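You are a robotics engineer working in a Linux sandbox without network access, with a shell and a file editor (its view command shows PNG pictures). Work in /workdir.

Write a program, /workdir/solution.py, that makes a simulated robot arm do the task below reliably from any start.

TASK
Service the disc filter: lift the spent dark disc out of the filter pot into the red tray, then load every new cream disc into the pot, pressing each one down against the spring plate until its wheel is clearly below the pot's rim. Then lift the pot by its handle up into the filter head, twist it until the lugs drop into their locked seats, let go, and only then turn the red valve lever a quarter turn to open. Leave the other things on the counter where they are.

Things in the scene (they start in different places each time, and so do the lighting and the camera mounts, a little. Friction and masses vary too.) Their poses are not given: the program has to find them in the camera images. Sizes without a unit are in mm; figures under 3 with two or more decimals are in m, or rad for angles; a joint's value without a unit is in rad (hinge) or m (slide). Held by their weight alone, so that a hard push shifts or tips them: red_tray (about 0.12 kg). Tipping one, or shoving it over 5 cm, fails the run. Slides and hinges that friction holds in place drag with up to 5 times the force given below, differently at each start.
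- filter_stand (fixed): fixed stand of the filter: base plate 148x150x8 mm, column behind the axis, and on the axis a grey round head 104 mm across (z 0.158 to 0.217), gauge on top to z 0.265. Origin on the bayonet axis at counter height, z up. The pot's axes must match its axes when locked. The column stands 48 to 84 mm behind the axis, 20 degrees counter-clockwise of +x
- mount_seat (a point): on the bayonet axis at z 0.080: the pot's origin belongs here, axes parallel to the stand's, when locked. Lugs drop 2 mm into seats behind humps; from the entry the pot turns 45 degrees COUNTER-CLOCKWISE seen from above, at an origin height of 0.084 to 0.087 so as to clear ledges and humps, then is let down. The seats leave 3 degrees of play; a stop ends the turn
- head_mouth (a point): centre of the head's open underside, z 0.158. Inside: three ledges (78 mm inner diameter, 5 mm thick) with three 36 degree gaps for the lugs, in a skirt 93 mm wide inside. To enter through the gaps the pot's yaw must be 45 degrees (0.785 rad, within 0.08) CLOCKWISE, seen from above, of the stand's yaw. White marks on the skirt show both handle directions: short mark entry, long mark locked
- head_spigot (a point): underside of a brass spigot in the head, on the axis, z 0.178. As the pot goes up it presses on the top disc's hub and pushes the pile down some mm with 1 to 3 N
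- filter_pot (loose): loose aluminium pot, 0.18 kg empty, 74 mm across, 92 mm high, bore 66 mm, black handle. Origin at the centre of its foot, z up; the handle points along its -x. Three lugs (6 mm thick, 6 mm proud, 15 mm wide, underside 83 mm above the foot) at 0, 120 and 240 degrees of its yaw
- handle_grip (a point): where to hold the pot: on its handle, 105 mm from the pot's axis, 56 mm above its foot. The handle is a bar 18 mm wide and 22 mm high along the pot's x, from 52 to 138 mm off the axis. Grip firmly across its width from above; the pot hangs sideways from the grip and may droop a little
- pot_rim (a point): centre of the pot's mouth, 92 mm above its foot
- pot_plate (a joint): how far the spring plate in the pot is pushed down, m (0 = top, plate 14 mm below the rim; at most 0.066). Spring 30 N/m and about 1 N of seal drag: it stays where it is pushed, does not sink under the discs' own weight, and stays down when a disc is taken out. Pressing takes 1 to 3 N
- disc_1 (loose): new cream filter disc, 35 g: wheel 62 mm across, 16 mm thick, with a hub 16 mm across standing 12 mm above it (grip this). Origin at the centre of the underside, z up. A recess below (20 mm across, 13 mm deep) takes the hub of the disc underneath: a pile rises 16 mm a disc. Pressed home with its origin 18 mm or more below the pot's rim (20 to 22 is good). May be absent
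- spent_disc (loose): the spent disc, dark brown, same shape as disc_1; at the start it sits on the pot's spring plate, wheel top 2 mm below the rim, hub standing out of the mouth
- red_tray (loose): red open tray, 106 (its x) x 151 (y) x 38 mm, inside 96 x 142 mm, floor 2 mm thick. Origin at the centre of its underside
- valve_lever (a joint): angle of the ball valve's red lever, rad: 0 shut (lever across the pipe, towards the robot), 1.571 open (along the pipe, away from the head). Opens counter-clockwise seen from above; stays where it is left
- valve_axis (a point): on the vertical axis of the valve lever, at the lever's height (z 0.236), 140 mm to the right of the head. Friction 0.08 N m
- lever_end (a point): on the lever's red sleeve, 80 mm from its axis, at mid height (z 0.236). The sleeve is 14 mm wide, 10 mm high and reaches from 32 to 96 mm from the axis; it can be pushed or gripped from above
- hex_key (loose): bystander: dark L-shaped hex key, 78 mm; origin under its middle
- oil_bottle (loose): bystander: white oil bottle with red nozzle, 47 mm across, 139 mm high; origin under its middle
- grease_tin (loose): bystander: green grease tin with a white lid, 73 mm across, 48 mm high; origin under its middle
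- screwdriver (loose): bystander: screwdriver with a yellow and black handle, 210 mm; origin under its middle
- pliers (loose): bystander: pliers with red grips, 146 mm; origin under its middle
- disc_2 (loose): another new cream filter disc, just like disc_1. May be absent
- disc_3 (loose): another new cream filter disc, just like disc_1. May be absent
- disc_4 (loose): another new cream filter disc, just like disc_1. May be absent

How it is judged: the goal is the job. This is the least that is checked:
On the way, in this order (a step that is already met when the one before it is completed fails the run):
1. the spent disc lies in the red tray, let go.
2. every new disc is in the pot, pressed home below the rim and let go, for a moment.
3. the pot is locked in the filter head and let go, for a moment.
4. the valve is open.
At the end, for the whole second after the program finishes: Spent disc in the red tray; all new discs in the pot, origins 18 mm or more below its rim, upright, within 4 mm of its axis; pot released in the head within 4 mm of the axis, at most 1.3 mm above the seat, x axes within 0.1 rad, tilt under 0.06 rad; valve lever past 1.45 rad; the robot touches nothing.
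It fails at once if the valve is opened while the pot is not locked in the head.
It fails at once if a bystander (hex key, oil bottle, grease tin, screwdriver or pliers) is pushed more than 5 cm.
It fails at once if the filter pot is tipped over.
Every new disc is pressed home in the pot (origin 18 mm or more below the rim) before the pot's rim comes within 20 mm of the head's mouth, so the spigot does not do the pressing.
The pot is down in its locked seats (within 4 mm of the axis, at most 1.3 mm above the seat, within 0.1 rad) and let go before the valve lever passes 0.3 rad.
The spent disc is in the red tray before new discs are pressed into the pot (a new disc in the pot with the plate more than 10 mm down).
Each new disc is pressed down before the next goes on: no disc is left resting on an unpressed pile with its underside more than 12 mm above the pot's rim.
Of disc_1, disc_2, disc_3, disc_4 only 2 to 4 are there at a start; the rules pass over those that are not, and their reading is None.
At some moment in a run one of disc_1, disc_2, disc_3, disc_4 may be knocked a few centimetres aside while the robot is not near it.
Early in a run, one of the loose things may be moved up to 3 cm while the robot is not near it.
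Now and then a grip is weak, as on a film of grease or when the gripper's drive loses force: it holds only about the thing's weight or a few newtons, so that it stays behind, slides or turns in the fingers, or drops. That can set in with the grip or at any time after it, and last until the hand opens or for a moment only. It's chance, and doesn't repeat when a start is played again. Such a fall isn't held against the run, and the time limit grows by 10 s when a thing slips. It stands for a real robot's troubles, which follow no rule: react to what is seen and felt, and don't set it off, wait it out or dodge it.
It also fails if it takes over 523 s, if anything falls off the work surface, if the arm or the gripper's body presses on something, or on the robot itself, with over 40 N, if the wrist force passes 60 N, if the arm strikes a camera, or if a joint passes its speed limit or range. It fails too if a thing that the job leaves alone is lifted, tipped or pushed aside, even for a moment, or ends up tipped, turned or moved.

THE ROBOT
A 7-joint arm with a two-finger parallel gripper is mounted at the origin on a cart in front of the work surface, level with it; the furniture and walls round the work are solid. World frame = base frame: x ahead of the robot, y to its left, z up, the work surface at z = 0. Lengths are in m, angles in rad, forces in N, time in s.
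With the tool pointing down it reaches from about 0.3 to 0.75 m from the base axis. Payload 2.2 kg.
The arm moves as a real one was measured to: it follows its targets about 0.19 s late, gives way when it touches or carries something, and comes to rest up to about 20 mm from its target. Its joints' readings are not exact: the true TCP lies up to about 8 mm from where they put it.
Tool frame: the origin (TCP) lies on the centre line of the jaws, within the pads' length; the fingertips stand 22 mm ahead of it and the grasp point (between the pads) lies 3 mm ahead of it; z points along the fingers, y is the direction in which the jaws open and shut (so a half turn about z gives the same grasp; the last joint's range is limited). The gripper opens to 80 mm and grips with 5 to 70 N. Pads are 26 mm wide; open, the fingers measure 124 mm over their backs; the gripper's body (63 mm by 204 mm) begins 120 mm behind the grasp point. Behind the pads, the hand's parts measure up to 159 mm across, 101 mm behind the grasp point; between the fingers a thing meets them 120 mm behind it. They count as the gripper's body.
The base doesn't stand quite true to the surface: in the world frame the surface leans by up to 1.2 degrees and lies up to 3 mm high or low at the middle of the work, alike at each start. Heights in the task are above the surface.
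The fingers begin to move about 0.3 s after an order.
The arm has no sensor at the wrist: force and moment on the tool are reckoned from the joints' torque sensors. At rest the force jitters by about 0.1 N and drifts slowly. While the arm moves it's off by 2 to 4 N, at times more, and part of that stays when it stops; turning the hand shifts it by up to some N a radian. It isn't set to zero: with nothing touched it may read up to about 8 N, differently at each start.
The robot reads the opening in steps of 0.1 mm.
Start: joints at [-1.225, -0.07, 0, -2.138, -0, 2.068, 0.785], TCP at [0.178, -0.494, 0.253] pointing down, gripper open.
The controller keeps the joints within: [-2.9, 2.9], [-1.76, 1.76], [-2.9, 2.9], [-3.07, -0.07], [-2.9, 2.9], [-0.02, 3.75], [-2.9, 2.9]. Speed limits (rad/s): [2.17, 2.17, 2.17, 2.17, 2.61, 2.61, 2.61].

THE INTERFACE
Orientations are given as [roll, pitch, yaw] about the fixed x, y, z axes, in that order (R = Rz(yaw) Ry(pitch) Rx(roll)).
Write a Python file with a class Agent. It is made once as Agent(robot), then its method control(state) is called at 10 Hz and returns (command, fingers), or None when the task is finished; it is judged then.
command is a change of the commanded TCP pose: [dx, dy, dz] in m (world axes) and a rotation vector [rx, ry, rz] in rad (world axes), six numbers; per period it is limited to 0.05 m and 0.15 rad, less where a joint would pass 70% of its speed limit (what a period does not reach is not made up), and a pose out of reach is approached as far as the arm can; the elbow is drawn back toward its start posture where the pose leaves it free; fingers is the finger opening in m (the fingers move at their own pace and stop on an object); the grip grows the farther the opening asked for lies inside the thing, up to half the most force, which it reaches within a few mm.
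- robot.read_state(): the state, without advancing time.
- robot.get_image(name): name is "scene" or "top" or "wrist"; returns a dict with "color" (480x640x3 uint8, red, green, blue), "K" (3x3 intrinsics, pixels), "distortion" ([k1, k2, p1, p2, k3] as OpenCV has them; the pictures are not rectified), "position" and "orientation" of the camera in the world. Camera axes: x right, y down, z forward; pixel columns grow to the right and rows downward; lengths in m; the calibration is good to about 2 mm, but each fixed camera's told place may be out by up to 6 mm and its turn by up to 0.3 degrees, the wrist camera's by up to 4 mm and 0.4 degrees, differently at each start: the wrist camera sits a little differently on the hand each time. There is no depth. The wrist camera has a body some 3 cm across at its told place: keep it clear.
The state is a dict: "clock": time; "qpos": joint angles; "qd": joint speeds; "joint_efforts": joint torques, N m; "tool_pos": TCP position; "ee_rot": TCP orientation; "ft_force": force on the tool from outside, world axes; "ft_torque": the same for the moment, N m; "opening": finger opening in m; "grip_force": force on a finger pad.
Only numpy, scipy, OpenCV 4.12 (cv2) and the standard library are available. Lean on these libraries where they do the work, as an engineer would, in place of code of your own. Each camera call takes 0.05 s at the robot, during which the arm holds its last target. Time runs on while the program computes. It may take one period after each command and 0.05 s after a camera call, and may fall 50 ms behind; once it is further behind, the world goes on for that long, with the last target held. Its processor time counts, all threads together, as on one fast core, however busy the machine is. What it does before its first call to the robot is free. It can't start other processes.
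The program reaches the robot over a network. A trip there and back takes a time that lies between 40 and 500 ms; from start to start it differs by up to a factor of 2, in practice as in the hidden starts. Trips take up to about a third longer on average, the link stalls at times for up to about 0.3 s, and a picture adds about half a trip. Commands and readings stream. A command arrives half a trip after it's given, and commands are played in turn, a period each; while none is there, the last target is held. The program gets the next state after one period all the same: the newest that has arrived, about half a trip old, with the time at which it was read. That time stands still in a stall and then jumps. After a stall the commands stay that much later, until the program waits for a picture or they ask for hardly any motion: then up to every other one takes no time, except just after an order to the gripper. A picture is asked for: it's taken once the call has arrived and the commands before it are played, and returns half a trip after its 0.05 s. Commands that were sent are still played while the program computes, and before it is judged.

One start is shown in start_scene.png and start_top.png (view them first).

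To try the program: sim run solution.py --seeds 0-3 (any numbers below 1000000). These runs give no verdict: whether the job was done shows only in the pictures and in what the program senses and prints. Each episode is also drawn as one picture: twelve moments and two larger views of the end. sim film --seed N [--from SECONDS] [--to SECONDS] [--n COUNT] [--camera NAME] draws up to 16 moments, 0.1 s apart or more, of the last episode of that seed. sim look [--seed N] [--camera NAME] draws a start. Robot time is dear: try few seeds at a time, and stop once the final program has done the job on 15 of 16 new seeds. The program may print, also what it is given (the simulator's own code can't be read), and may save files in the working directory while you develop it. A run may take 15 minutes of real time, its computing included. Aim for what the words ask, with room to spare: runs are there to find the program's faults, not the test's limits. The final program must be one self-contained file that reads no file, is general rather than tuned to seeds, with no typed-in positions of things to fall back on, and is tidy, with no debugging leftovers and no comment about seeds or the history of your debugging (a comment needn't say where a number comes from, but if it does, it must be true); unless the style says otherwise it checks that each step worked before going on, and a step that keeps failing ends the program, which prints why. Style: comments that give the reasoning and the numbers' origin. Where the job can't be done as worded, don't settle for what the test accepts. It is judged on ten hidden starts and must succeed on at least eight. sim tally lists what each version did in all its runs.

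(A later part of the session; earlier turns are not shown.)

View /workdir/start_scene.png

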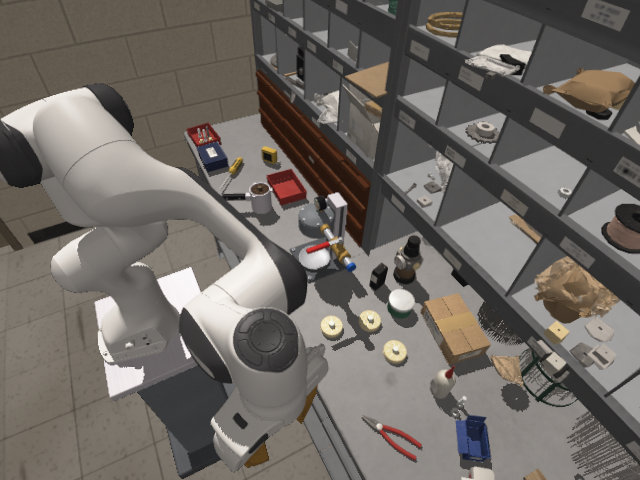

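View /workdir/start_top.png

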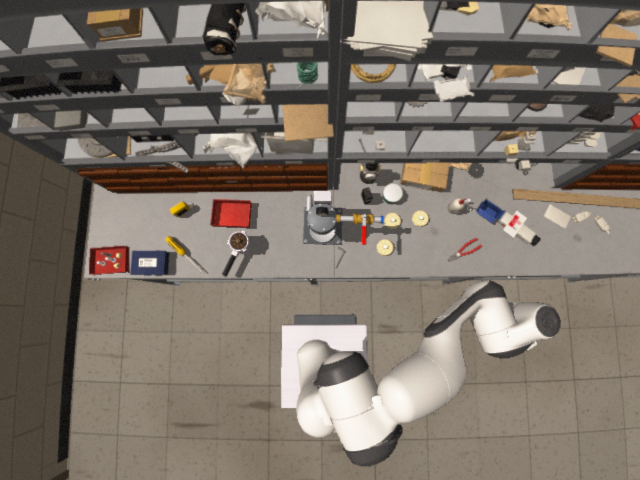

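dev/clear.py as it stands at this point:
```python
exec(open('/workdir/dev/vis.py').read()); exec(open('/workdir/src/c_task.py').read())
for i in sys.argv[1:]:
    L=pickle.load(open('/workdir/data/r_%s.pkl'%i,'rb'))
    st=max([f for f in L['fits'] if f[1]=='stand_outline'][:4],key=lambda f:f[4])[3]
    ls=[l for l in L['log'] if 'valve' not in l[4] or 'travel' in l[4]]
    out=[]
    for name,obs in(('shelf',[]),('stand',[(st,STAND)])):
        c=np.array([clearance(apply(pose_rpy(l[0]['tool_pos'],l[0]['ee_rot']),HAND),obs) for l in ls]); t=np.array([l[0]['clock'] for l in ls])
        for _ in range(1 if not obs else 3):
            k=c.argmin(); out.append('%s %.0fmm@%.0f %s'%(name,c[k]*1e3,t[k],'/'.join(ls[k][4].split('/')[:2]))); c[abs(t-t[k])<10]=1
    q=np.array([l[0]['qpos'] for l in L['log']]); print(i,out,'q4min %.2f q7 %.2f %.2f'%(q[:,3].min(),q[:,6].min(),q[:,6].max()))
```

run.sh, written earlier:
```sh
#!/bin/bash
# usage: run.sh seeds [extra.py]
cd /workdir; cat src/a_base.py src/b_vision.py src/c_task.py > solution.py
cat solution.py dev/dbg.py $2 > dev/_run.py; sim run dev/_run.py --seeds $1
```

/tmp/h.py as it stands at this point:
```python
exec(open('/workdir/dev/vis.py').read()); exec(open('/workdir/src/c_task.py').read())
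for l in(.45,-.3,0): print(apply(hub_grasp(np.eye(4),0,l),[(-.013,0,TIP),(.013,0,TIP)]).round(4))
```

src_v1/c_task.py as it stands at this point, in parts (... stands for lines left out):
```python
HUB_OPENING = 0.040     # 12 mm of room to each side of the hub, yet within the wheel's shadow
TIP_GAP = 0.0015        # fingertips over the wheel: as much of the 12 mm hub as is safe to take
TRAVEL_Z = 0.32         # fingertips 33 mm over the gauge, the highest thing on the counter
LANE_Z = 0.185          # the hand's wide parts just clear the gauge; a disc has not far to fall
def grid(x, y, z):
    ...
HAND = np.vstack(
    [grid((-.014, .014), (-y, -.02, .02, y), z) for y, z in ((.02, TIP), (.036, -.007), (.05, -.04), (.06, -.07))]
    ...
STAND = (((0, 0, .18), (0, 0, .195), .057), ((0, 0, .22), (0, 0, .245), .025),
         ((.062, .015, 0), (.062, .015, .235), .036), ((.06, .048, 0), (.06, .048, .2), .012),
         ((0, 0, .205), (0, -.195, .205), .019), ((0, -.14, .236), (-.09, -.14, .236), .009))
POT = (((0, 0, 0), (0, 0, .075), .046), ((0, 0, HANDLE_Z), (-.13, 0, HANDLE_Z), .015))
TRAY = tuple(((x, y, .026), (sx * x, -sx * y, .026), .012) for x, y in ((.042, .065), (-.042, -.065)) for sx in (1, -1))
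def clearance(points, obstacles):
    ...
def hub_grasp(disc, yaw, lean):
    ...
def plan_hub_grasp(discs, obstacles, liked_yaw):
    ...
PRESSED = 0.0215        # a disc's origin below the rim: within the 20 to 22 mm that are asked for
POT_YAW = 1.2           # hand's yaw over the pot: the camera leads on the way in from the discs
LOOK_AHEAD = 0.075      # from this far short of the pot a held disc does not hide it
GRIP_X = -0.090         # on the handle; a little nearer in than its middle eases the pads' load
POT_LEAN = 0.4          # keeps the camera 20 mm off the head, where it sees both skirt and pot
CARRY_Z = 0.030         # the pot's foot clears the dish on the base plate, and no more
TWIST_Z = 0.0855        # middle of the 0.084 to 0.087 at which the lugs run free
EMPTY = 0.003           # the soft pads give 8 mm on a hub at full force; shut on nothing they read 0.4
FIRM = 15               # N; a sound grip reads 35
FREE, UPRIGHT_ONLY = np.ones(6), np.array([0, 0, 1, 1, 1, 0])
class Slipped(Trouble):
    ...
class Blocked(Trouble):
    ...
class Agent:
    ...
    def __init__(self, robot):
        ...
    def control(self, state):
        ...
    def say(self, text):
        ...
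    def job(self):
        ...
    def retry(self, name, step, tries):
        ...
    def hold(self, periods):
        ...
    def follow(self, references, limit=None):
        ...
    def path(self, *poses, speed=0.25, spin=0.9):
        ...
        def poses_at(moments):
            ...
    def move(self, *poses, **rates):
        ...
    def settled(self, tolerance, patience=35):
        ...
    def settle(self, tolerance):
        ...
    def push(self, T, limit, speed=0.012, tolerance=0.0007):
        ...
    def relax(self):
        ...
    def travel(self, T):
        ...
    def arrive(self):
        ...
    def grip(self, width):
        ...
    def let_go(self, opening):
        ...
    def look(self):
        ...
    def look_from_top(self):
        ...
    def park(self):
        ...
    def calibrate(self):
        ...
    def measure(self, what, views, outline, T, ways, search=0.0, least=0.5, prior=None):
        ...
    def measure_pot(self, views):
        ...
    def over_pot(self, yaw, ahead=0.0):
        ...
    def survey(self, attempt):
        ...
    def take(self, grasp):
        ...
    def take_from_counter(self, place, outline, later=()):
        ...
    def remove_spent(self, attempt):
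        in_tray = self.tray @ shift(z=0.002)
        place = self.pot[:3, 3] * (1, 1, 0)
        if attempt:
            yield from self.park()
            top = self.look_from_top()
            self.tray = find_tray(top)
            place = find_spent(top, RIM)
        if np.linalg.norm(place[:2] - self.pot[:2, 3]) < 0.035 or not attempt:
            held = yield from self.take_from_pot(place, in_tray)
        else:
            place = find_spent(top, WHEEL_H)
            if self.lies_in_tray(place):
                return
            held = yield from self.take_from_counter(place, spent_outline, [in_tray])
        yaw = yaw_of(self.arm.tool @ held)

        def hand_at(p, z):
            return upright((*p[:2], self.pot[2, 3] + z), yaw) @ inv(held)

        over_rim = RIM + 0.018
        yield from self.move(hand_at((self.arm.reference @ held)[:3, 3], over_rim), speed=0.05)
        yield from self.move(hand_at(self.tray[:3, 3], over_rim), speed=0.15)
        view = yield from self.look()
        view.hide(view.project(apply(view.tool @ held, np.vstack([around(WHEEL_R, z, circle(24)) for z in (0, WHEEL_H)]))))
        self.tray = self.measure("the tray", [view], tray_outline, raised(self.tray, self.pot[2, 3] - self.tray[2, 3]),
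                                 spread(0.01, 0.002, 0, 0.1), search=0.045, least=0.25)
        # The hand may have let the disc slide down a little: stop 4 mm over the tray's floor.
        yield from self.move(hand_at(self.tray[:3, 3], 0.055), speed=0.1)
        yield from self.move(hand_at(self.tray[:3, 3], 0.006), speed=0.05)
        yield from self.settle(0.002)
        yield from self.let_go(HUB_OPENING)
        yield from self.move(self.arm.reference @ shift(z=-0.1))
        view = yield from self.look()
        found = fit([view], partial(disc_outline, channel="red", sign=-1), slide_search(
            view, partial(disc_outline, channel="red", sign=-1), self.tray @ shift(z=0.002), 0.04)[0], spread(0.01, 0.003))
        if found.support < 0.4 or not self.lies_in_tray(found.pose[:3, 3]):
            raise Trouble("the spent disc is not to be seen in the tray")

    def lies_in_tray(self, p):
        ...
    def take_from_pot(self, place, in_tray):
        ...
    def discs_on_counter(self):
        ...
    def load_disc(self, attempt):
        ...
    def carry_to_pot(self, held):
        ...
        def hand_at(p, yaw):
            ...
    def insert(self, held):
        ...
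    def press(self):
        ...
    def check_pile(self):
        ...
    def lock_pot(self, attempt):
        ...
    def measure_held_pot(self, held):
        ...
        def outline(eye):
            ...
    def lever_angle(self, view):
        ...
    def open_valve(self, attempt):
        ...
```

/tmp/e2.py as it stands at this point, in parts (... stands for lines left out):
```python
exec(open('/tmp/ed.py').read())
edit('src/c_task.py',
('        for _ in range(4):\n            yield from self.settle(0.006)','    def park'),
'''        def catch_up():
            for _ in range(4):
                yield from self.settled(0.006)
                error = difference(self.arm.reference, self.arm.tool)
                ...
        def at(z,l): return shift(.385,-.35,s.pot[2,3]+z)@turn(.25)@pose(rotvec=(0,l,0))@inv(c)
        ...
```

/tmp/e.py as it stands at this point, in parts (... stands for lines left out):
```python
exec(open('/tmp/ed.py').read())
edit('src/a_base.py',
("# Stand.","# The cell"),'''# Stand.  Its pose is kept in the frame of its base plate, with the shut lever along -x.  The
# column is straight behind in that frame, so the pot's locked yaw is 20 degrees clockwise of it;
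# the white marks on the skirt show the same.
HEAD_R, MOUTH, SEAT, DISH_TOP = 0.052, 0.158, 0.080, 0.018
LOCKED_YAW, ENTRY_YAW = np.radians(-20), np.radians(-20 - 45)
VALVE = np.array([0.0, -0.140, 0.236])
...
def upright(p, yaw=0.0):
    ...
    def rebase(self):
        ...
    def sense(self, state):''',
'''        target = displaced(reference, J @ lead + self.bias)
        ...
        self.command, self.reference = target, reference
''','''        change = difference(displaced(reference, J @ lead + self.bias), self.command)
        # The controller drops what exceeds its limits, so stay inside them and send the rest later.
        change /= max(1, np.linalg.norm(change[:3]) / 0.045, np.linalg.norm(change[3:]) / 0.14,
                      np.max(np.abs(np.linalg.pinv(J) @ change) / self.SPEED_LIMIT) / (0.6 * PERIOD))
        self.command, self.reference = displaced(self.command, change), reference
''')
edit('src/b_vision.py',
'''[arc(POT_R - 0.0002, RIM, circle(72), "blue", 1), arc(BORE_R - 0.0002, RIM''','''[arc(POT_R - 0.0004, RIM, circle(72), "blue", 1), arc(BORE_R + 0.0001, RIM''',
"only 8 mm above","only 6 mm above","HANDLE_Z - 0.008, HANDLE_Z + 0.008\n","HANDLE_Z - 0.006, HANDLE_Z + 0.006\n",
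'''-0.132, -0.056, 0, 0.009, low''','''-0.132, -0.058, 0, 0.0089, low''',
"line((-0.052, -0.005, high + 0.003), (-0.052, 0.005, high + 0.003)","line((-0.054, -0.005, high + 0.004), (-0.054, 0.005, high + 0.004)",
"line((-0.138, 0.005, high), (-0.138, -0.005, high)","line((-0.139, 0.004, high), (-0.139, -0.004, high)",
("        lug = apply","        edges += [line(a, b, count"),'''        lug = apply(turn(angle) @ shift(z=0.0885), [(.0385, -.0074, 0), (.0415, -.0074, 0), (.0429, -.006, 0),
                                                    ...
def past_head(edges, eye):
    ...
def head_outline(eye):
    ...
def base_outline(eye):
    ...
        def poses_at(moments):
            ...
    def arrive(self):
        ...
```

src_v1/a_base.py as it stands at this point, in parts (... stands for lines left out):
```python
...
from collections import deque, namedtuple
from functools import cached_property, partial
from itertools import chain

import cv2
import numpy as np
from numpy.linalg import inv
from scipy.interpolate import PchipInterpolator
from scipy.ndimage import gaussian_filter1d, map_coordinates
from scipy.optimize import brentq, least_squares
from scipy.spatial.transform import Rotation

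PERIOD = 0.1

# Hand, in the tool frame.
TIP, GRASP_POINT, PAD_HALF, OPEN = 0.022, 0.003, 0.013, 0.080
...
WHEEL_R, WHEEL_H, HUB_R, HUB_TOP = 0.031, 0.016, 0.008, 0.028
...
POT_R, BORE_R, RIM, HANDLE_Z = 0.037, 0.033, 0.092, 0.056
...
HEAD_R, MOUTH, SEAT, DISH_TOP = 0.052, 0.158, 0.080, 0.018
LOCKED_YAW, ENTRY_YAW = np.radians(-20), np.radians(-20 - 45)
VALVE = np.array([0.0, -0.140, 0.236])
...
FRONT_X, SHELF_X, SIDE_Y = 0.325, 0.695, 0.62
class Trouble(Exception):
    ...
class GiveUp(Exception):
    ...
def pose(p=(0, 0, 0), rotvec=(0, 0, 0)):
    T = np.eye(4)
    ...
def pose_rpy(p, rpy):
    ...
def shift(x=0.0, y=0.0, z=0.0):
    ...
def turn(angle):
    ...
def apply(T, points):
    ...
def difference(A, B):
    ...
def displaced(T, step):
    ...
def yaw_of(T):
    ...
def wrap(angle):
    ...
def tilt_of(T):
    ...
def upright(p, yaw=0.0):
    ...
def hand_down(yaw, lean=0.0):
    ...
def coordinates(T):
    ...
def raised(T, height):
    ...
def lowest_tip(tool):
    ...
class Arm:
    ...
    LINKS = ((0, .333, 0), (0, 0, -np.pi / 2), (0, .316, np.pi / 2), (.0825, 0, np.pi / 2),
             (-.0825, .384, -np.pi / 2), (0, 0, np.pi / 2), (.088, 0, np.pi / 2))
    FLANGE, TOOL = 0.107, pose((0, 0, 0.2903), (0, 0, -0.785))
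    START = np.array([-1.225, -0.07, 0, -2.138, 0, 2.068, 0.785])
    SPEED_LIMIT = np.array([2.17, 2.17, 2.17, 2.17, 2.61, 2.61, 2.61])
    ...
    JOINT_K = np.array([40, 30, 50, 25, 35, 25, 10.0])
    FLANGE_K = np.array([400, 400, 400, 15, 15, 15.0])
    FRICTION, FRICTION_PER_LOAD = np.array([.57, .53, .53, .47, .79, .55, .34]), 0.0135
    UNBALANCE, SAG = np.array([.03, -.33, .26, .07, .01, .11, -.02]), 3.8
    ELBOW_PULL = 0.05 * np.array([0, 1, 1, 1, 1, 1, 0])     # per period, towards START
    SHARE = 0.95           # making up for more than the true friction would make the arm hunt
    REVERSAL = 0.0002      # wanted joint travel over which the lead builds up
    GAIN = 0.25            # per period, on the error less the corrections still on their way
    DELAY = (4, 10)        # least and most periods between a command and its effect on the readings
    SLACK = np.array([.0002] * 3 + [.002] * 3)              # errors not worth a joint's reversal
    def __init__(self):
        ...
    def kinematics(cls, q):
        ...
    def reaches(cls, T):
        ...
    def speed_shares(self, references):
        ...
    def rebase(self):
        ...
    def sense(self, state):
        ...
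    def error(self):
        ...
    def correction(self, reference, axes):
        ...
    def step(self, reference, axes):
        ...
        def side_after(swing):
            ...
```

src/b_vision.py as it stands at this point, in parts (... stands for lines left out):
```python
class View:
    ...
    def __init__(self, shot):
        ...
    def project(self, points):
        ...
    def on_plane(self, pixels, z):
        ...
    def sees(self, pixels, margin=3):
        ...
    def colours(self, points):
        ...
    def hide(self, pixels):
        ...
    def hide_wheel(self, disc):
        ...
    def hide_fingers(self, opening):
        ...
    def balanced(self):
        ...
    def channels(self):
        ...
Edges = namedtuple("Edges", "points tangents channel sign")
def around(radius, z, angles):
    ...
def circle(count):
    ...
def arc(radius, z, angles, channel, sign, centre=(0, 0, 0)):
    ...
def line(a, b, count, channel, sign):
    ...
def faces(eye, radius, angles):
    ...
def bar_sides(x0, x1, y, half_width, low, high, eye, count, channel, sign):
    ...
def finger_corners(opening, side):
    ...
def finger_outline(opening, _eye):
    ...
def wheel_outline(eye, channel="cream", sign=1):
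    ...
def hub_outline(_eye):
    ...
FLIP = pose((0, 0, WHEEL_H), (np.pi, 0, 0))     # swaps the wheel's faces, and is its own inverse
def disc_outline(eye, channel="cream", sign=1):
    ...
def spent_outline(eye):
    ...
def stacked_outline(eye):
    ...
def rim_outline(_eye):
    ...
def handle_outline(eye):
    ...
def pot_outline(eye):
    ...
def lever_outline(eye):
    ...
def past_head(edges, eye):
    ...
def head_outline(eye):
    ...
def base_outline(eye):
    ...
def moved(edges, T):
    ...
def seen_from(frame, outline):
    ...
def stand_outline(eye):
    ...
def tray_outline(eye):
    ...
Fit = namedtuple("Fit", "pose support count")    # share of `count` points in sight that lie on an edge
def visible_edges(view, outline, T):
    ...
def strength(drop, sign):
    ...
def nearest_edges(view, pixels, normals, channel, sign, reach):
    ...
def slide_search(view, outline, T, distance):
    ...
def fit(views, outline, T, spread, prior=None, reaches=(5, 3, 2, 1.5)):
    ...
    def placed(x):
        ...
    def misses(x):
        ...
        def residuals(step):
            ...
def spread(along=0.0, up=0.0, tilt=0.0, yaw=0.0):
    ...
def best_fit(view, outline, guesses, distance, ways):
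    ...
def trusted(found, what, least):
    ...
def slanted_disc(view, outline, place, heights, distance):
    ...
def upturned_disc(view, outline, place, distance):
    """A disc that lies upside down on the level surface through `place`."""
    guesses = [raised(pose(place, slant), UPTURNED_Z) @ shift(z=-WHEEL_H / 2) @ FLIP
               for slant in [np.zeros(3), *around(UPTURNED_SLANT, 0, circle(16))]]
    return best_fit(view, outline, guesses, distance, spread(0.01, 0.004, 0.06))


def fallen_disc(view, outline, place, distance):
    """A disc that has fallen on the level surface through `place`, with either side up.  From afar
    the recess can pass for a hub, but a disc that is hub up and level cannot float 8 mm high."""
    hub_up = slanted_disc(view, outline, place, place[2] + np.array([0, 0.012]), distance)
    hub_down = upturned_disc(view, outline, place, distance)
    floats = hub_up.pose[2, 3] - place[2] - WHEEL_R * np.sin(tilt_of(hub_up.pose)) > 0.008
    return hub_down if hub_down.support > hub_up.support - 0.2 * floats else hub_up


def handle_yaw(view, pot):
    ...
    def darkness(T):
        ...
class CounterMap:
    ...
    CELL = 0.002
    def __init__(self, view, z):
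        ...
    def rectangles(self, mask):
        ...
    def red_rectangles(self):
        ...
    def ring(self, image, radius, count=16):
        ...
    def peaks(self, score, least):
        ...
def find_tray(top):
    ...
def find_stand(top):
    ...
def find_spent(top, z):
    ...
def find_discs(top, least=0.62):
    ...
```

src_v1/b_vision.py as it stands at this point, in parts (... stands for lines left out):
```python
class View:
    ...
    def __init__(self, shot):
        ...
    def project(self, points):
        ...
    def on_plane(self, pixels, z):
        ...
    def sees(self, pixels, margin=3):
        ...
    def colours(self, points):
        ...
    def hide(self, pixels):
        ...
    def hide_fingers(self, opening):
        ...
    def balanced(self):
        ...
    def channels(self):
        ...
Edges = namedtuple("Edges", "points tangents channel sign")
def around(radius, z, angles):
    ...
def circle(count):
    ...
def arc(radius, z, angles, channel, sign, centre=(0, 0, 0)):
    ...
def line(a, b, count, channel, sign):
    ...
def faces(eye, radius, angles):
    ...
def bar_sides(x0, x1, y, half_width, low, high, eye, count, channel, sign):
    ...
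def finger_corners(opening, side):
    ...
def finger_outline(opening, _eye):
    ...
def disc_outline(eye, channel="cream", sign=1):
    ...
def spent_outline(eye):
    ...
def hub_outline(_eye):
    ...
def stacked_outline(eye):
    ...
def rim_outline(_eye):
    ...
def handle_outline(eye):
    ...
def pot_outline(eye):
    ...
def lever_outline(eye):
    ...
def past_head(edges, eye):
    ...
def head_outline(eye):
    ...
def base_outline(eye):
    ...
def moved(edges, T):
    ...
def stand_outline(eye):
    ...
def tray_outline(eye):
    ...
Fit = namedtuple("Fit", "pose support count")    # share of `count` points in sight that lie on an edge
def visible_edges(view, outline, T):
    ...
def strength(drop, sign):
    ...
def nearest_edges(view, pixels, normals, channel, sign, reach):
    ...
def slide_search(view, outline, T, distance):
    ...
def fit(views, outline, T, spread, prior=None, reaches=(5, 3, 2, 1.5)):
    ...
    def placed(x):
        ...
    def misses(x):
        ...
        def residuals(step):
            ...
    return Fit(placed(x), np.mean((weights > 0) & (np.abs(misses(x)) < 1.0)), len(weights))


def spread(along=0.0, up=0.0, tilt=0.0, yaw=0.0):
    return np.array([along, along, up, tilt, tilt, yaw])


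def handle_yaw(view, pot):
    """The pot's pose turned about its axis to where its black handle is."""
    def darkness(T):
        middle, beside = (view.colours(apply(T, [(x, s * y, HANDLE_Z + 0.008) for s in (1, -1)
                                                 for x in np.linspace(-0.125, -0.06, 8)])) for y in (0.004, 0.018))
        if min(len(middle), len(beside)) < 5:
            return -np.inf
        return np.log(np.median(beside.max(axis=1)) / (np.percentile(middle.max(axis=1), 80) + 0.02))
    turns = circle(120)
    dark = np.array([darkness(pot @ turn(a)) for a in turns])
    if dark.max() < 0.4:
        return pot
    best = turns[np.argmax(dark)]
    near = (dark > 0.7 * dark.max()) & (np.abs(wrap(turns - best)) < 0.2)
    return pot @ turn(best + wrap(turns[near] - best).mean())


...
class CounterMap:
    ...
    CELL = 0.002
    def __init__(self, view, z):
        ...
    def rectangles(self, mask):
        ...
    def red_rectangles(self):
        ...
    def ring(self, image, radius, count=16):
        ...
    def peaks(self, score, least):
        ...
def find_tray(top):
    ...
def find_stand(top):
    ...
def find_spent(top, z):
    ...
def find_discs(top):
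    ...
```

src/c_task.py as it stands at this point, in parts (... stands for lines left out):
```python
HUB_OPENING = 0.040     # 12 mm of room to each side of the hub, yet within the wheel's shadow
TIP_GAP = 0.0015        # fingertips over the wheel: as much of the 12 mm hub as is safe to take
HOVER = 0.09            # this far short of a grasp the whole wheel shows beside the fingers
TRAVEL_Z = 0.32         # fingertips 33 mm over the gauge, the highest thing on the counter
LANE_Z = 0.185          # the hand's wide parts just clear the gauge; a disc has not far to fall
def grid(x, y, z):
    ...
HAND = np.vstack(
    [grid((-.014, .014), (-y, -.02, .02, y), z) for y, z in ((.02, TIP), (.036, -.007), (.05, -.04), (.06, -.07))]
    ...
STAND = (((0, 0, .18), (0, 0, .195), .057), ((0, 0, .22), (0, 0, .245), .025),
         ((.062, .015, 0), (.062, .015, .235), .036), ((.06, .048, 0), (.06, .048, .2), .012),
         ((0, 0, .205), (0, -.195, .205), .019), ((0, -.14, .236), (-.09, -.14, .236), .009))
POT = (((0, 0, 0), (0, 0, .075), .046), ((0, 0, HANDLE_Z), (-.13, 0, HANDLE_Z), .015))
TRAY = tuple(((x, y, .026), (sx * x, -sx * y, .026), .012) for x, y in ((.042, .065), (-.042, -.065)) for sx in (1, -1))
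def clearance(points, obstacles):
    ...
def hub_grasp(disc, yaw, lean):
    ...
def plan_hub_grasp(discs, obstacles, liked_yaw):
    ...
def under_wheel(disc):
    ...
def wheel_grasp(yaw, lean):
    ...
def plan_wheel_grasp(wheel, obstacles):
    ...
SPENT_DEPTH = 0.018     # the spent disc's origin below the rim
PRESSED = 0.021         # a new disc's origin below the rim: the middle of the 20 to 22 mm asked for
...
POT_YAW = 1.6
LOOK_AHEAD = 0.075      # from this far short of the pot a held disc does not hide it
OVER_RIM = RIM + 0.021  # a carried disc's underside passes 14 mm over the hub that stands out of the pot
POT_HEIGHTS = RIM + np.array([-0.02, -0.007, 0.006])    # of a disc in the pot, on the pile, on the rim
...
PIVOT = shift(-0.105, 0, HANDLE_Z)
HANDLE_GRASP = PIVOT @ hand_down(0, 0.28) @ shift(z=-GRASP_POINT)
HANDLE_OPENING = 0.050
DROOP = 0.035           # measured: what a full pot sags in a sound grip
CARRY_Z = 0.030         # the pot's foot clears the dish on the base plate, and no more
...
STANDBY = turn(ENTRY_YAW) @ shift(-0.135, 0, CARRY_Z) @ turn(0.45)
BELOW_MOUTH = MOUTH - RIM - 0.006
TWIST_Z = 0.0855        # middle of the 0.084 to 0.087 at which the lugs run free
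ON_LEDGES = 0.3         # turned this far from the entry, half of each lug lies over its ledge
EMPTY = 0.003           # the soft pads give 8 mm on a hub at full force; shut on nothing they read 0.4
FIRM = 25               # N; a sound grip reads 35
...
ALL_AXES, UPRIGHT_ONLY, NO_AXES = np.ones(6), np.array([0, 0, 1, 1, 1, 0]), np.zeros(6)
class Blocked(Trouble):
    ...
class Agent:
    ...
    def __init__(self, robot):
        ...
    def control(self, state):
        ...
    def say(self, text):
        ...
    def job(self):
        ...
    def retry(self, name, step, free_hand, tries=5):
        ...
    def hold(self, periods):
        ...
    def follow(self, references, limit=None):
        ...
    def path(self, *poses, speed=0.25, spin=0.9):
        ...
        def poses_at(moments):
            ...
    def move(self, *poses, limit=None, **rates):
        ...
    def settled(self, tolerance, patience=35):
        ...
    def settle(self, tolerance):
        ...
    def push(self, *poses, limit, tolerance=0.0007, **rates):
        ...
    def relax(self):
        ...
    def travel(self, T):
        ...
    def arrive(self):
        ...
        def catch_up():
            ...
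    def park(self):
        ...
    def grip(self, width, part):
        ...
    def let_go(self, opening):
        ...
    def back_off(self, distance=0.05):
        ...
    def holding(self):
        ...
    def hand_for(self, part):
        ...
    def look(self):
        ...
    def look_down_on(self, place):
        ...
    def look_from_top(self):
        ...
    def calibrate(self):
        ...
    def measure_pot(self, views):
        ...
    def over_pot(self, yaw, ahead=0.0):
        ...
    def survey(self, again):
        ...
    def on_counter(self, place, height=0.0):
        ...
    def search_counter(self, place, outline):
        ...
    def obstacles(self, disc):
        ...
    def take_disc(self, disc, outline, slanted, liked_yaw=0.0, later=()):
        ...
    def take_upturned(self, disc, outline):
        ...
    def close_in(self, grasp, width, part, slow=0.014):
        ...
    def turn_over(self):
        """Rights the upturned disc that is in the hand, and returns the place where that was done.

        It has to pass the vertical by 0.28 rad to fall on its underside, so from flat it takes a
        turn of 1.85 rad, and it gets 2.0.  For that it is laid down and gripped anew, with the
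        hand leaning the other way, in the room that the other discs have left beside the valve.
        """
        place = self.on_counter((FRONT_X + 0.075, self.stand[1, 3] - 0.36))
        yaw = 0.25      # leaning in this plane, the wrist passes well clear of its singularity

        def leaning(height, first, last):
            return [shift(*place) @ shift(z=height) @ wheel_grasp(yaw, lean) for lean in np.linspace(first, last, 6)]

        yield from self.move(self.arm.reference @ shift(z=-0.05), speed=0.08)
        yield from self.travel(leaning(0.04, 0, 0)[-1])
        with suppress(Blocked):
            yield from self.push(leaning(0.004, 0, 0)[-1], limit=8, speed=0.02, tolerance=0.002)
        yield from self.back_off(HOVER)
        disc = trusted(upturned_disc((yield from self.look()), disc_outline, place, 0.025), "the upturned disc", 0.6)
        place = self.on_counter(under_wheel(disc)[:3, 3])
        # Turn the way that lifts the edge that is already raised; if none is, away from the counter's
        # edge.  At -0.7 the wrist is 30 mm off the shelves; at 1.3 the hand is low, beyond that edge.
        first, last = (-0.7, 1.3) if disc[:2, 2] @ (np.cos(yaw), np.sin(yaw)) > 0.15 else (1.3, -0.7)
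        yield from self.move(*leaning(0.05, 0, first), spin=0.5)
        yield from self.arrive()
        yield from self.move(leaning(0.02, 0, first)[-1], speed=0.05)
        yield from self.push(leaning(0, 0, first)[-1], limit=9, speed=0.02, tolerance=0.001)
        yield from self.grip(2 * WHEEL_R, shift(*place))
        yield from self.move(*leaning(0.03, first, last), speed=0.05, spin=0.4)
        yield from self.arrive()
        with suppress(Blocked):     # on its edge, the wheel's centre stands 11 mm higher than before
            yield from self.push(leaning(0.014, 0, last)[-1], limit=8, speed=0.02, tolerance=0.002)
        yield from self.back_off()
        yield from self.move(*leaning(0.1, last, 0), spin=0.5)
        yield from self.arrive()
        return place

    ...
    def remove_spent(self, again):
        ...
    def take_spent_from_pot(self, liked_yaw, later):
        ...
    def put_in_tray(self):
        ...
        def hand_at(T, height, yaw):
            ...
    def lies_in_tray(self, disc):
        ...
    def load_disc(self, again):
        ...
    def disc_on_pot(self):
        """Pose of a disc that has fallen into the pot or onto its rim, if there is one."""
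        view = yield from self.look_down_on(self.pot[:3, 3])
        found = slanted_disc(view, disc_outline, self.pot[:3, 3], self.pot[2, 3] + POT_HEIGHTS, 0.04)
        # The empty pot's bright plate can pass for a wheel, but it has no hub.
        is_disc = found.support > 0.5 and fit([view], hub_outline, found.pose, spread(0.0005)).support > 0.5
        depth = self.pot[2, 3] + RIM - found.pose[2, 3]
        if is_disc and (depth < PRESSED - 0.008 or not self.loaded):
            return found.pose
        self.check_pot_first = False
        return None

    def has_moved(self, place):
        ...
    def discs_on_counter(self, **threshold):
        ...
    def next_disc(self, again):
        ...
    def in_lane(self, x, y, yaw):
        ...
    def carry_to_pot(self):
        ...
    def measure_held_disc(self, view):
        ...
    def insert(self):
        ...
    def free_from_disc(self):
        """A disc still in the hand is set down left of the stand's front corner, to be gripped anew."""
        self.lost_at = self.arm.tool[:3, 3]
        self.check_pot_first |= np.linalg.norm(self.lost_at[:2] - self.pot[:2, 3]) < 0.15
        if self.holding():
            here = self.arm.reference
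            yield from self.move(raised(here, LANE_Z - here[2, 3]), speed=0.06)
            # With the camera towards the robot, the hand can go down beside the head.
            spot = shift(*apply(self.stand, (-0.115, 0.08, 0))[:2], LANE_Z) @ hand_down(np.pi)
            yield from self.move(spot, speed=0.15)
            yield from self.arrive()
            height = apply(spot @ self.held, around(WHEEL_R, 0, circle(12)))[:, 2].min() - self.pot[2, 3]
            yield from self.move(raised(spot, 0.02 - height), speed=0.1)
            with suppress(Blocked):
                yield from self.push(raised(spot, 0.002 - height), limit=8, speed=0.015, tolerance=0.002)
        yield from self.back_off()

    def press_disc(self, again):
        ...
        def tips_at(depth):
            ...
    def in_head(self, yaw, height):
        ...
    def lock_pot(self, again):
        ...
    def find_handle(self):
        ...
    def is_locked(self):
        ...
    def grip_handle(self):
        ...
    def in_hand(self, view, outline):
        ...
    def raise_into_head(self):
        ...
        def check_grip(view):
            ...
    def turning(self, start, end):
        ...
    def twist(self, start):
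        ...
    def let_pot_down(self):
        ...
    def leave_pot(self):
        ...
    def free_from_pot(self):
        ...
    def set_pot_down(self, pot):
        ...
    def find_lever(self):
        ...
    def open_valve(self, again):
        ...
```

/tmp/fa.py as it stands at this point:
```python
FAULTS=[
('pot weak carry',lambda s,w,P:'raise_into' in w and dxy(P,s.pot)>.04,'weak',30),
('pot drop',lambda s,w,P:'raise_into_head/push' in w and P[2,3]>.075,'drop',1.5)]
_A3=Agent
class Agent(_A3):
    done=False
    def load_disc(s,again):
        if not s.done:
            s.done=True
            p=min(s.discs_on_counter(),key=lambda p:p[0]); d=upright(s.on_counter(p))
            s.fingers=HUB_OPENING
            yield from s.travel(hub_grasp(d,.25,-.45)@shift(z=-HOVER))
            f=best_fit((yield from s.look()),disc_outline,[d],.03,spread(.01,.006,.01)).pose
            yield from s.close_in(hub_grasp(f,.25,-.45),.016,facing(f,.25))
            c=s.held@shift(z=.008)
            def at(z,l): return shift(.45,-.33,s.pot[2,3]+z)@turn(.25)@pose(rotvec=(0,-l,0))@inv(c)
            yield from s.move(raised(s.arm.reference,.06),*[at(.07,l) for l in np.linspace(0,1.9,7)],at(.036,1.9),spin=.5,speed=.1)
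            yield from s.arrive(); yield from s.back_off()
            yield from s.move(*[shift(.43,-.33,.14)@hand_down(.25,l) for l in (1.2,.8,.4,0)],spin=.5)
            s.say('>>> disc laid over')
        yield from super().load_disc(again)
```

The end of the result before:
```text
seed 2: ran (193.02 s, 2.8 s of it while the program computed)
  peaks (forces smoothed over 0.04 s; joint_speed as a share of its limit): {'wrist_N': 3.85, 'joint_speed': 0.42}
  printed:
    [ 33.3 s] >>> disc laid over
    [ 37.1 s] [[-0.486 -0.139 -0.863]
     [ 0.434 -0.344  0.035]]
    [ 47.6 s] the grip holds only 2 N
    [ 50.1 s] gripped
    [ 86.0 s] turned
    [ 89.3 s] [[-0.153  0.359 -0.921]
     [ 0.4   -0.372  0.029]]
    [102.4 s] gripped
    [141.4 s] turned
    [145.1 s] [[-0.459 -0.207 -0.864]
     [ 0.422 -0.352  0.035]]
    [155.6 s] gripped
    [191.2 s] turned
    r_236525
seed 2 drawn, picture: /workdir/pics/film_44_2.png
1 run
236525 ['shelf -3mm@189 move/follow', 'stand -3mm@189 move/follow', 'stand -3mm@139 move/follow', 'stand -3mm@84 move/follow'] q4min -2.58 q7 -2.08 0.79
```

```bash
cd /workdir && sim film --seed 2 --from 57 --to 85 --n 16 --camera wrist; python3 dev/show.py 236525 log 60 85 8 | cut -c1-150; python3 dev/show.py 236525 list 58 66 | cut -c1-120
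```

View /workdir/pics/part_5_2.png

```text
picture: /workdir/pics/part_5_2.png
 60.2 [ 400.  -366.3   86.7] e [ -0.   -0.1 -43.9] [ 0  0 -2] b [ 0.   0.  -0.3] F [-1.6  1.  -3.6] 77.8 0 back_off/move/follow
 61.0 [ 400.  -366.3  131.7] e [  2.4  -1.2 -38.6] [ 2 -1  0] b [ 0.   0.  -0.3] F [-1.6  1.4 -7. ] 77.8 0 look/hold/follow
 62.6 [ 399.4 -367.6   87.5] e [ 2.   1.  44.8] [-16  63   3] b [-0.3  0.  -0.4] F [-0.7 -0.3 -5.2] 77.8 0 move/follow
 63.4 [ 394.7 -368.6   86.3] e [ 9.6  3.6 -1.9] [-73 336   1] b [-0.3  0.  -0.4] F [-0.1  0.5 -3.6] 77.8 0 move/follow
 64.2 [ 391.3 -369.4   83.5] e [ 3.8 -0.3  1.2] [-89 333  -8] b [-0.3  0.  -0.4] F [-0.3  1.1 -3.8] 77.8 0 move/follow
 65.0 [ 389.1 -370.    79.6] e [-0.4 10.4  2. ] [-74 342  10] b [-0.3  0.  -0.4] F [-0.6 -1.  -2.7] 77.8 0 move/follow
 65.8 [ 388.9 -370.    78.9] e [-1.7  3.1 -0.4] [-6 45  6] b [ 0.1 -0.7 -0.3] F [-2.4  0.9 -5.1] 77.8 0 arrive/follow
 66.7 [ 388.9 -370.    78.9] e [2.3 0.3 1.3] [ 2 -5  1] b [-1.5 -1.4 -0. ] F [-2.2  1.3 -6. ] 77.8 0 arrive/follow
 67.5 [ 388.9 -370.    66.1] e [ 0.2 -0.3 13.9] [-1 -3  0] b [-1.7 -1.2 -1.1] F [-1.   1.4 -5.2] 77.8 0 move/follow
 68.2 [ 388.9 -370.    47.8] e [-1.   1.4 17.2] [-1  4  0] b [-1.7 -1.2 -1.1] F [-1.8  0.4 -2.2] 77.8 0 push/follow
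 69.0 [ 388.9 -370.    34.4] e [-0.4  0.8 13. ] [0 2 1] b [-1.4 -1.8 -1.1] F [-1.   0.5 -2.5] 77.8 0 push/follow
 69.8 [ 388.9 -370.    28.9] e [-0.4  0.6  4.6] [0 2 1] b [-1.3 -2.1 -0.7] F [-2.8  0.1 -1.7] 77.8 0 push/follow
 70.6 [ 388.9 -370.    28.9] e [ 0.3 -0.1  0.8] [-1  0  1] b [-1.4 -2.1 -1. ] F [-3.   0.2 -1.9] 77.8 0 grip/hold/follow
 71.4 [ 388.9 -370.    28.9] e [0.3 0.  0.6] [-1 -1  2] b [-1.4 -2.1 -1.2] F [-3.1  0.4 -1.8] 56.5 16 grip/hold/follow
 72.3 [ 388.9 -370.    42.1] e [  0.2  -0.  -12.6] [-2 -1  2] b [-1.4 -2.1 -1.5] F [-3.2  0.4 -1.2] 54.0 35 move/follow
 73.0 [ 389.4 -369.9   61.2] e [  1.4  -3.3 -17.5] [ 22 -97  -1] b [-1.4 -2.1 -1.5] F [-2.2  1.  -3.4] 54.0 35 move/follow
 73.8 [ 391.5 -369.4   63.8] e [-0.8 -6.  -6.5] [  86 -335   -6] b [-1.4 -2.1 -1.5] F [-2.8  1.3 -3.7] 54.0 35 move/follow
 74.7 [ 394.4 -368.7   66.1] e [ 0.7 -0.2 -4.3] [  80 -275   13] b [-1.4 -2.1 -1.5] F [-1.2  0.5 -3.8] 54.0 35 move/follow
 75.5 [ 397.8 -367.8   67.5] e [-3.3 -0.5 -4.5] [  82 -263   13] b [-1.4 -2.1 -1.5] F [-1.  -1.2 -3.8] 54.0 35 move/follow
 76.2 [ 401.4 -366.9   67.5] e [-4.7 -2.3  1.2] [  53 -273    6] b [-1.4 -2.1 -1.5] F [-0.9  1.1 -4.7] 54.0 35 move/follow
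 77.0 [ 404.9 -366.    66.7] e [-4.7  2.6 -0.4] [  82 -279    4] b [-1.4 -2.1 -1.5] F [-1.2  0.6 -4.3] 54.0 35 move/follow
 77.8 [ 407.5 -365.3   64.9] e [-6.2  2.6  0.4] [  71 -239    0] b [-1.4 -2.1 -1.5] F [-0.2  1.3 -3.3] 54.0 35 move/follow
 78.6 [ 407.6 -365.3   64.9] e [-2.2  0.9 -4.3] [ 8 -8  0] b [ 0.  -2.8  0.6] F [-1.2 -0.1 -5.5] 54.0 35 arrive/follow
 79.4 [ 407.6 -365.3   57.8] e [ 0.  -2.6  7. ] [-4  0 -2] b [ 0.  -0.8  1.9] F [-0.5  1.8 -7.2] 54.0 35 push/follow
 80.3 [ 407.6 -365.3   48.9] e [-0.6  0.1  8.9] [-2  5 -2] b [ 0.2 -0.8  1.8] F [-0.8  0.8 -4.6] 54.0 35 push/follow
 81.0 [ 407.6 -365.3   48.9] e [-0.4 -0.1  1.6] [-2  3 -2] b [ 0.5 -0.8  1.3] F [ 0.2  1.1 -5.2] 54.0 35 back_off/let_go/hold/follow
 81.8 [ 407.6 -365.3   48.9] e [-0.1 -0.1  1.2] [-2  3 -2] b [ 0.5 -0.8  0.4] F [ 0.4  0.9 -5. ] 62.5 0 back_off/let_go/hold/follow
 82.6 [ 435.7 -358.1   83.3] e [-27.9  -7.  -33.1] [-2  2 -1] b [ 0.   0.  -0.3] F [-0.1  0.1 -5.7] 77.9 0 back_off/move/follow
 83.4 [ 406.8 -365.5  135.6] e [ 29.9   8.8 -48.9] [-19  58   1] b [ 0.   0.  -0.3] F [-1.5  1.8 -8.1] 77.9 0 move/follow
 84.2 [ 402.9 -366.5  137.4] e [10.6 -1.6 -1.2] [-93 365  -2] b [ 0.   0.  -0.3] F [ 0.6  0.1 -6.6] 77.9 0 move/follow
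 62.0 disc_outline     [ 403.9 -366.4   36.1] [ 3.046  0.498 -0.001] d [1.3 0.8 3.3] 0.94 122
 62.0 disc_outline     [ 403.9 -366.2   36.2] [ 2.983  0.487 -0.054] d [1.4 0.2 3.4] 0.94 122
 62.0 disc_outline     [ 403.1 -365.8   37. ] [ 2.911  0.344 -0.064] d [ 0.8 -0.8  4.2] 0.84 122
 62.0 disc_outline     [ 400.5 -367.2   36.6] [ 3.141  0.04  -0.   ] d [1.4 0.6 2.8] 0.77 122
```

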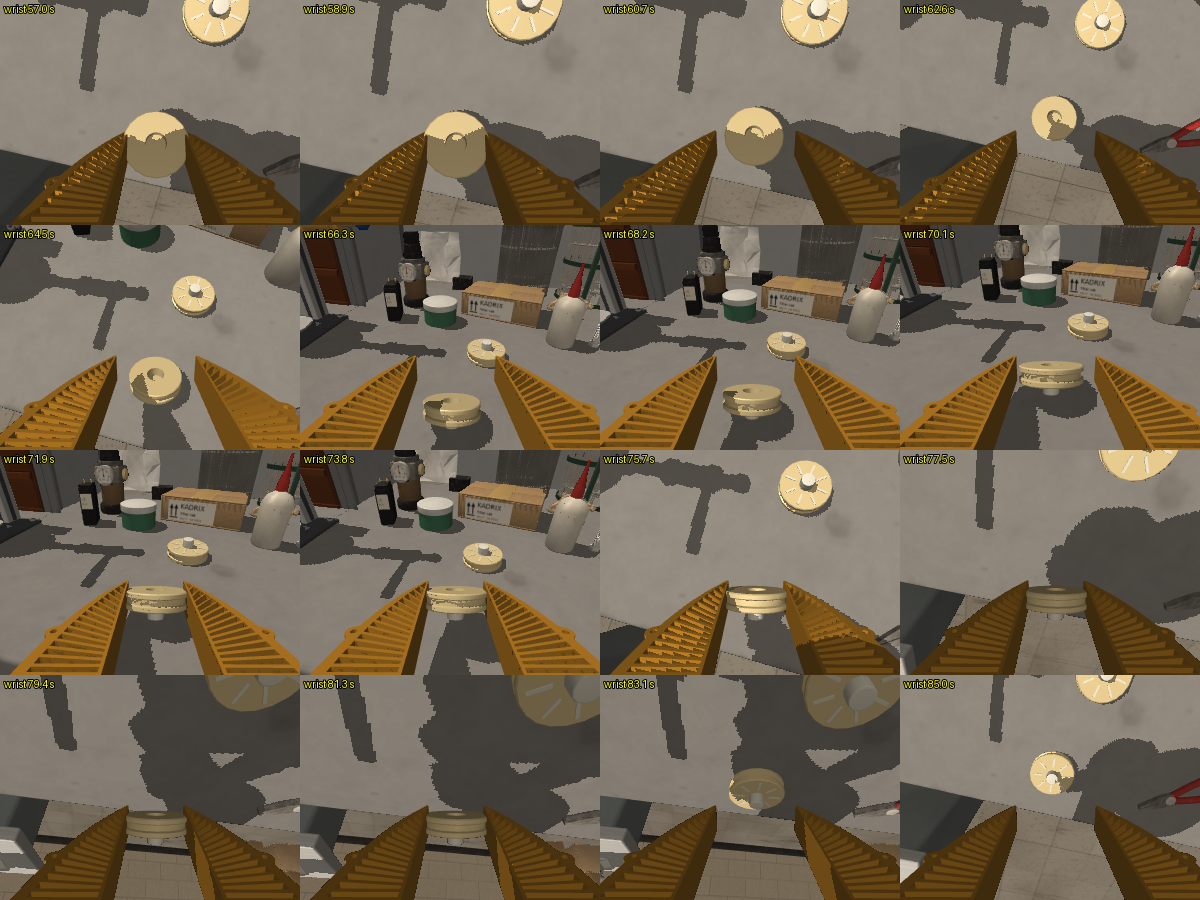

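```bash
cd /workdir && python3 dev/show.py 236525 fits 88 95 | cut -c1-120;python3 dev/show.py 236525 list 0 20 | cut -c1-120 | tail -3
```

View /tmp/a.png

```text
 89.3 disc_outline     [ 398.5 -369.    13.1] [-0.023  0.014 -0.   ] d [ 0.2 -0.9 -3.1] 1.00 122
 89.3 disc_outline     [ 398.5 -369.    12.7] [-0.024  0.015 -0.   ] d [0.2 0.1 8.4] 1.00 122
 89.3 disc_outline     [ 398.3 -369.    13.1] [-0.025  0.026  0.001] d [ 1.8  1.  -3.1] 1.00 122
 89.3 disc_outline     [ 398.5 -369.2   13.2] [-0.034  0.015 -0.002] d [ 0.1  1.7 -3.1] 1.00 122
 89.3 disc_outline     [ 398.8 -368.7   30. ] [-3.138  0.004  0.   ] d [ 0.4  0.3 -3.7] 0.78 122
 89.3 disc_outline     [ 400.1 -371.9   28.9] [-2.77   0.153  0.03 ] d [ 0.4  0.5 -3.9] 0.87 122
 89.3 disc_outline     [ 399.  -372.1   28.7] [-2.756  0.025  0.012] d [ 0.7  0.7 -4.1] 0.87 122
 89.3 disc_outline     [ 397.2 -371.8   29.2] [-2.782 -0.16  -0.033] d [ 0.3  0.7 -3.6] 0.87 122
  7.5 stand_outline    [517.5  -6.3   4.3] [-0.009  0.004  0.077] d [-0.6 -0.9  4.3] 0.94 237
  7.5 stand_outline    [517.5  -6.3   4.3] [-0.008  0.004  0.077] d [-0.5 -2.6  4.3] 0.94 237
 12.7 disc_outline     [ 435.9 -381.     8.1] [-0.003  0.006 -0.   ] d [1.1 0.3 3.8] 0.85 122
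```

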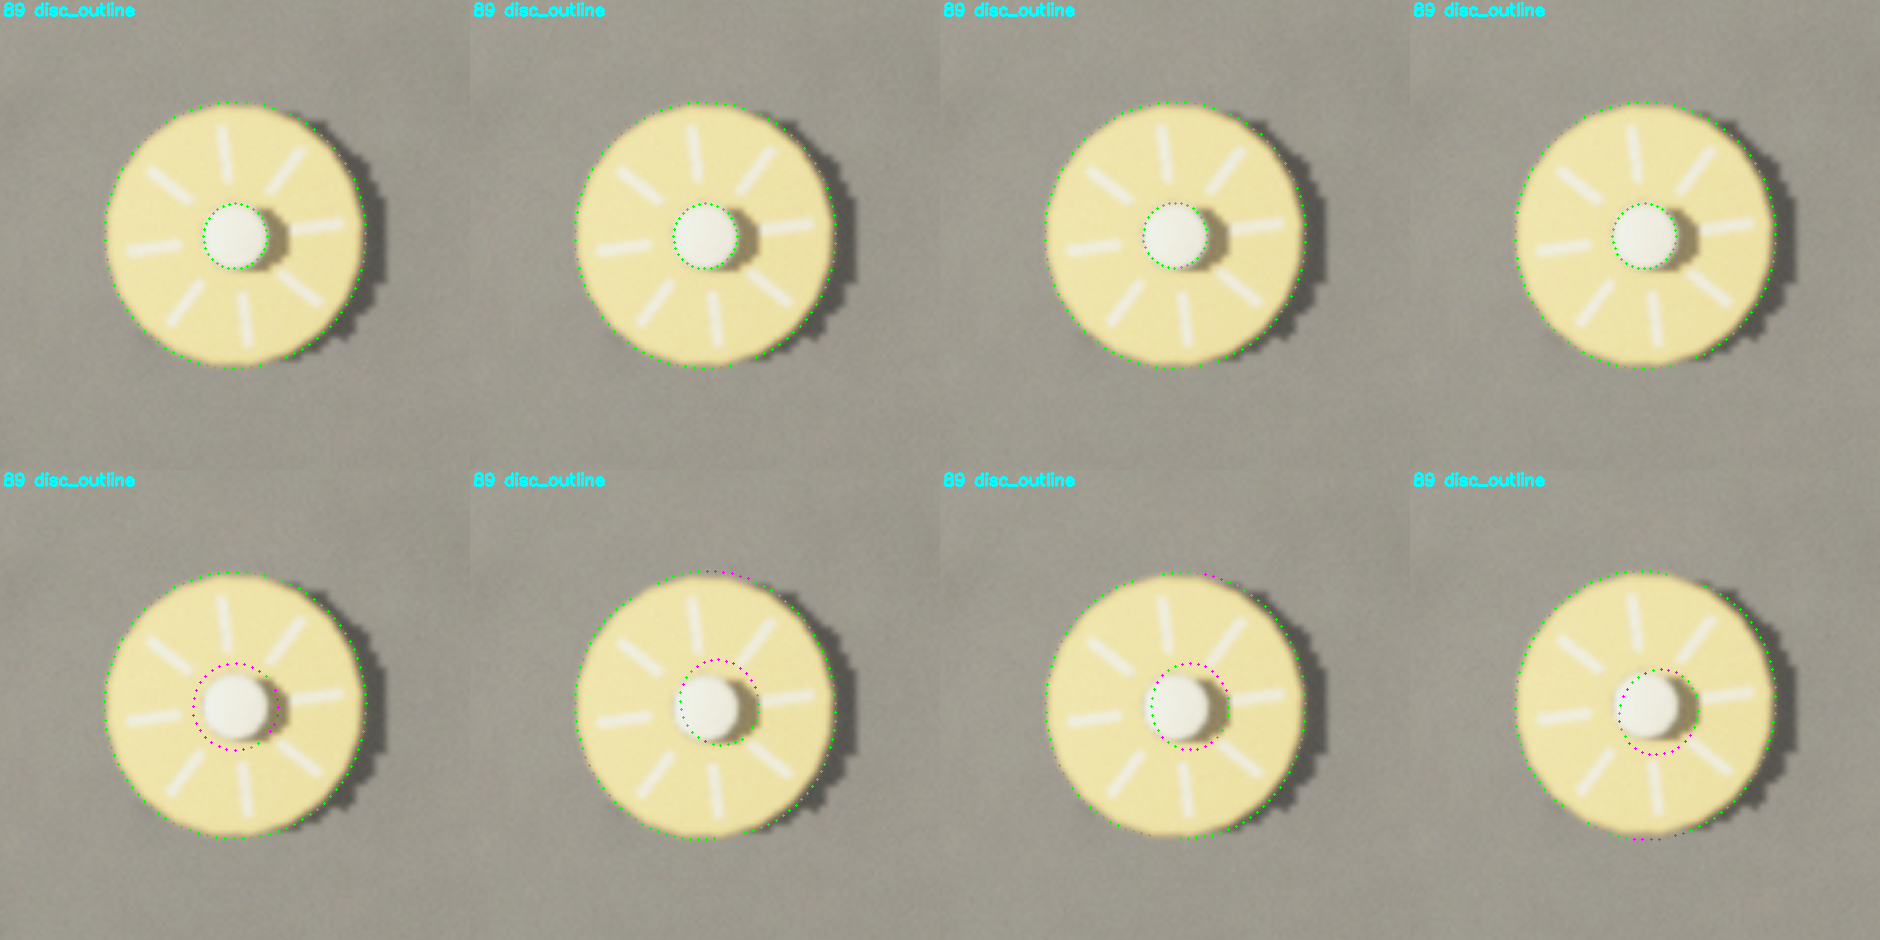

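```bash
cd /workdir && cat > /tmp/h.py <<'E'
exec(open('/workdir/dev/vis.py').read()); exec(open('/workdir/src/c_task.py').read())
def ribs(view,disc):
    angles=circle(96); px=view.project(apply(disc,around(.02,WHEEL_H,angles))); ok=view.sees(px)
    b=np.log(map_coordinates(view.channels['blue'],px[:,::-1].T,order=1,mode='nearest')+.02)
    from scipy.ndimage import median_filter
    b=np.clip(b-median_filter(b,11,mode='wrap'),0,.3)*ok
    return abs(np.mean(b*np.exp(8j*angles)))
for i in('236525','224403','239493','231461','250173','250343'):
    L,V=load(i); B={}; out=[]
    for f in L['fits']:
        k=f[6][0][0]
        if f[1] in('disc_outline','spent_outline') and f[3][2,2]>0 and f[4]>max(.6,B.get(k,[0]*5)[4]): B[k]=f
    for k,f in B.items(): out.append('%.0f%s%s:%.3f'%(f[0],f[1][0],'H' if V[k].tool[2,3]>.3 else '',ribs(V[k],f[3])))
    print(i,*out)
E
python3 /tmp/h.py
```

```text
236525 13d:0.042 37dH:0.000 89dH:0.041 145dH:0.000
224403 34s:0.048 42d:0.024 61dH:0.000 72dH:0.018 76d:0.026 100dH:0.015 105d:0.026 139dH:0.019 143d:0.021
239493 34s:0.060 45d:0.043 90d:0.040 134d:0.034 180d:0.034
231461 32s:0.051 40d:0.036 80d:0.041 122d:0.041
250173 35s:0.057 43d:0.040 83d:0.043 125d:0.040 167d:0.043
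250343 34s:0.052 44d:0.034 87d:0.028
```

```bash
cd /workdir && cat > /tmp/e2.py <<'E'
exec(open('/tmp/ed.py').read())
edit('src/a_base.py','gaussian_filter1d, map_coordinates','gaussian_filter1d, map_coordinates, median_filter')
edit('src/b_vision.py',('def fallen_disc','def handle_yaw'),
'''def shows_ribs(view, disc):
    """Whether the eight light ribs of a disc's top are there.  Tops score 0.015 or more, in light
    and shade; a disc's underside and the pot's plate, which can have the same outline, under 0.001."""
    angles = circle(96)
    pixels = view.project(apply(disc, around(0.02, WHEEL_H, angles)))
    ring = np.log(map_coordinates(view.channels["blue"], pixels.T[::-1], order=1, mode="nearest") + 0.02)
    ridges = np.clip(ring - median_filter(ring, 11, mode="wrap"), 0, 0.3) * view.sees(pixels)
    return abs(np.mean(ridges * np.exp(8j * angles))) > 0.006


def fallen_disc(view, outline, place, distance):
    """A disc that has fallen on the level surface through `place`, with either side up."""
    found = slanted_disc(view, outline, place, place[2] + np.array([0, 0.012]), distance)
    return found if shows_ribs(view, found.pose) else upturned_disc(view, outline, place, distance)


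''')
edit('src/c_task.py',
('        # The empty pot\'s bright plate','        depth = self.pot'),'',
'if is_disc and (depth < PRESSED - 0.008 or not self.loaded):','if found.support > 0.5 and shows_ribs(view, found.pose) and (depth < PRESSED - 0.008 or not self.loaded):',
'''        yield from self.back_off()
        yield from self.move(*leaning(0.1, last, 0), spin=0.5)''','''        yield from self.let_go(OPEN)
        yield from self.move(*leaning(0.05, last, 0), spin=0.5)''')
E
python3 /tmp/e2.py
cat > /tmp/fa.py <<'E'
FAULTS=[
('pot weak lift',lambda s,w,P:'raise_into' in w and P[2,3]>.02,'grease',30),
('pot weak carry',lambda s,w,P:'raise_into' in w and dxy(P,s.stand)<.1,'weak',30),
('pot drop',lambda s,w,P:'raise_into_head/push' in w and P[2,3]>.075,'drop',1.5),
('pot grease twist',lambda s,w,P:'twist' in w and yaw_of(inv(s.stand)@P)>ENTRY_YAW+.3,'grease',30)]
_A3=Agent
class Agent(_A3):
    def job(s):
        yield from s.survey(False)
        yield from s.travel(s.over_pot(POT_YAW,.065)); s.measure_pot([(yield from s.look())])
        try: yield from s.retry('pot',s.lock_pot,s.free_from_pot,6)
        except GiveUp as g: s.say(str(g))
E
cat dev/inject.py /tmp/fa.py > /tmp/xa.py; dev/run.sh 15 /tmp/xa.py 2>&1; python3 dev/clear.py 229978
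```

```text
seed 15: ran (125.53 s, 2.47 s of it while the program computed)
  peaks (forces smoothed over 0.04 s; joint_speed as a share of its limit): {'wrist_N': 2.85, 'joint_speed': 0.43}
  printed:
    [ 26.1 s] >>> inject pot weak lift
    [ 30.7 s] pot: the pot has turned in the fingers
    [ 46.9 s] >>> inject pot weak carry
    [ 47.6 s] pot: the grip has gone slack
    [ 77.2 s] >>> inject pot drop
    [ 79.8 s] pot: it has slipped out of the fingers
    [112.7 s] >>> inject pot grease twist
    [123.9 s] the pot hangs +0.023 rad and -0.6 mm from its seat
    [123.9 s] pot: done
    r_229978
seed 15 drawn, picture: /workdir/pics/film_45_15.png
1 run
229978 ['shelf 57mm@80 free_from_pot/leave_pot', 'stand 20mm@90 lock_pot/grip_handle', 'stand 37mm@70 lock_pot/raise_into_head', 'stand 39mm@115 lock_pot/twist'] q4min -2.86 q7 -0.23 2.69
```

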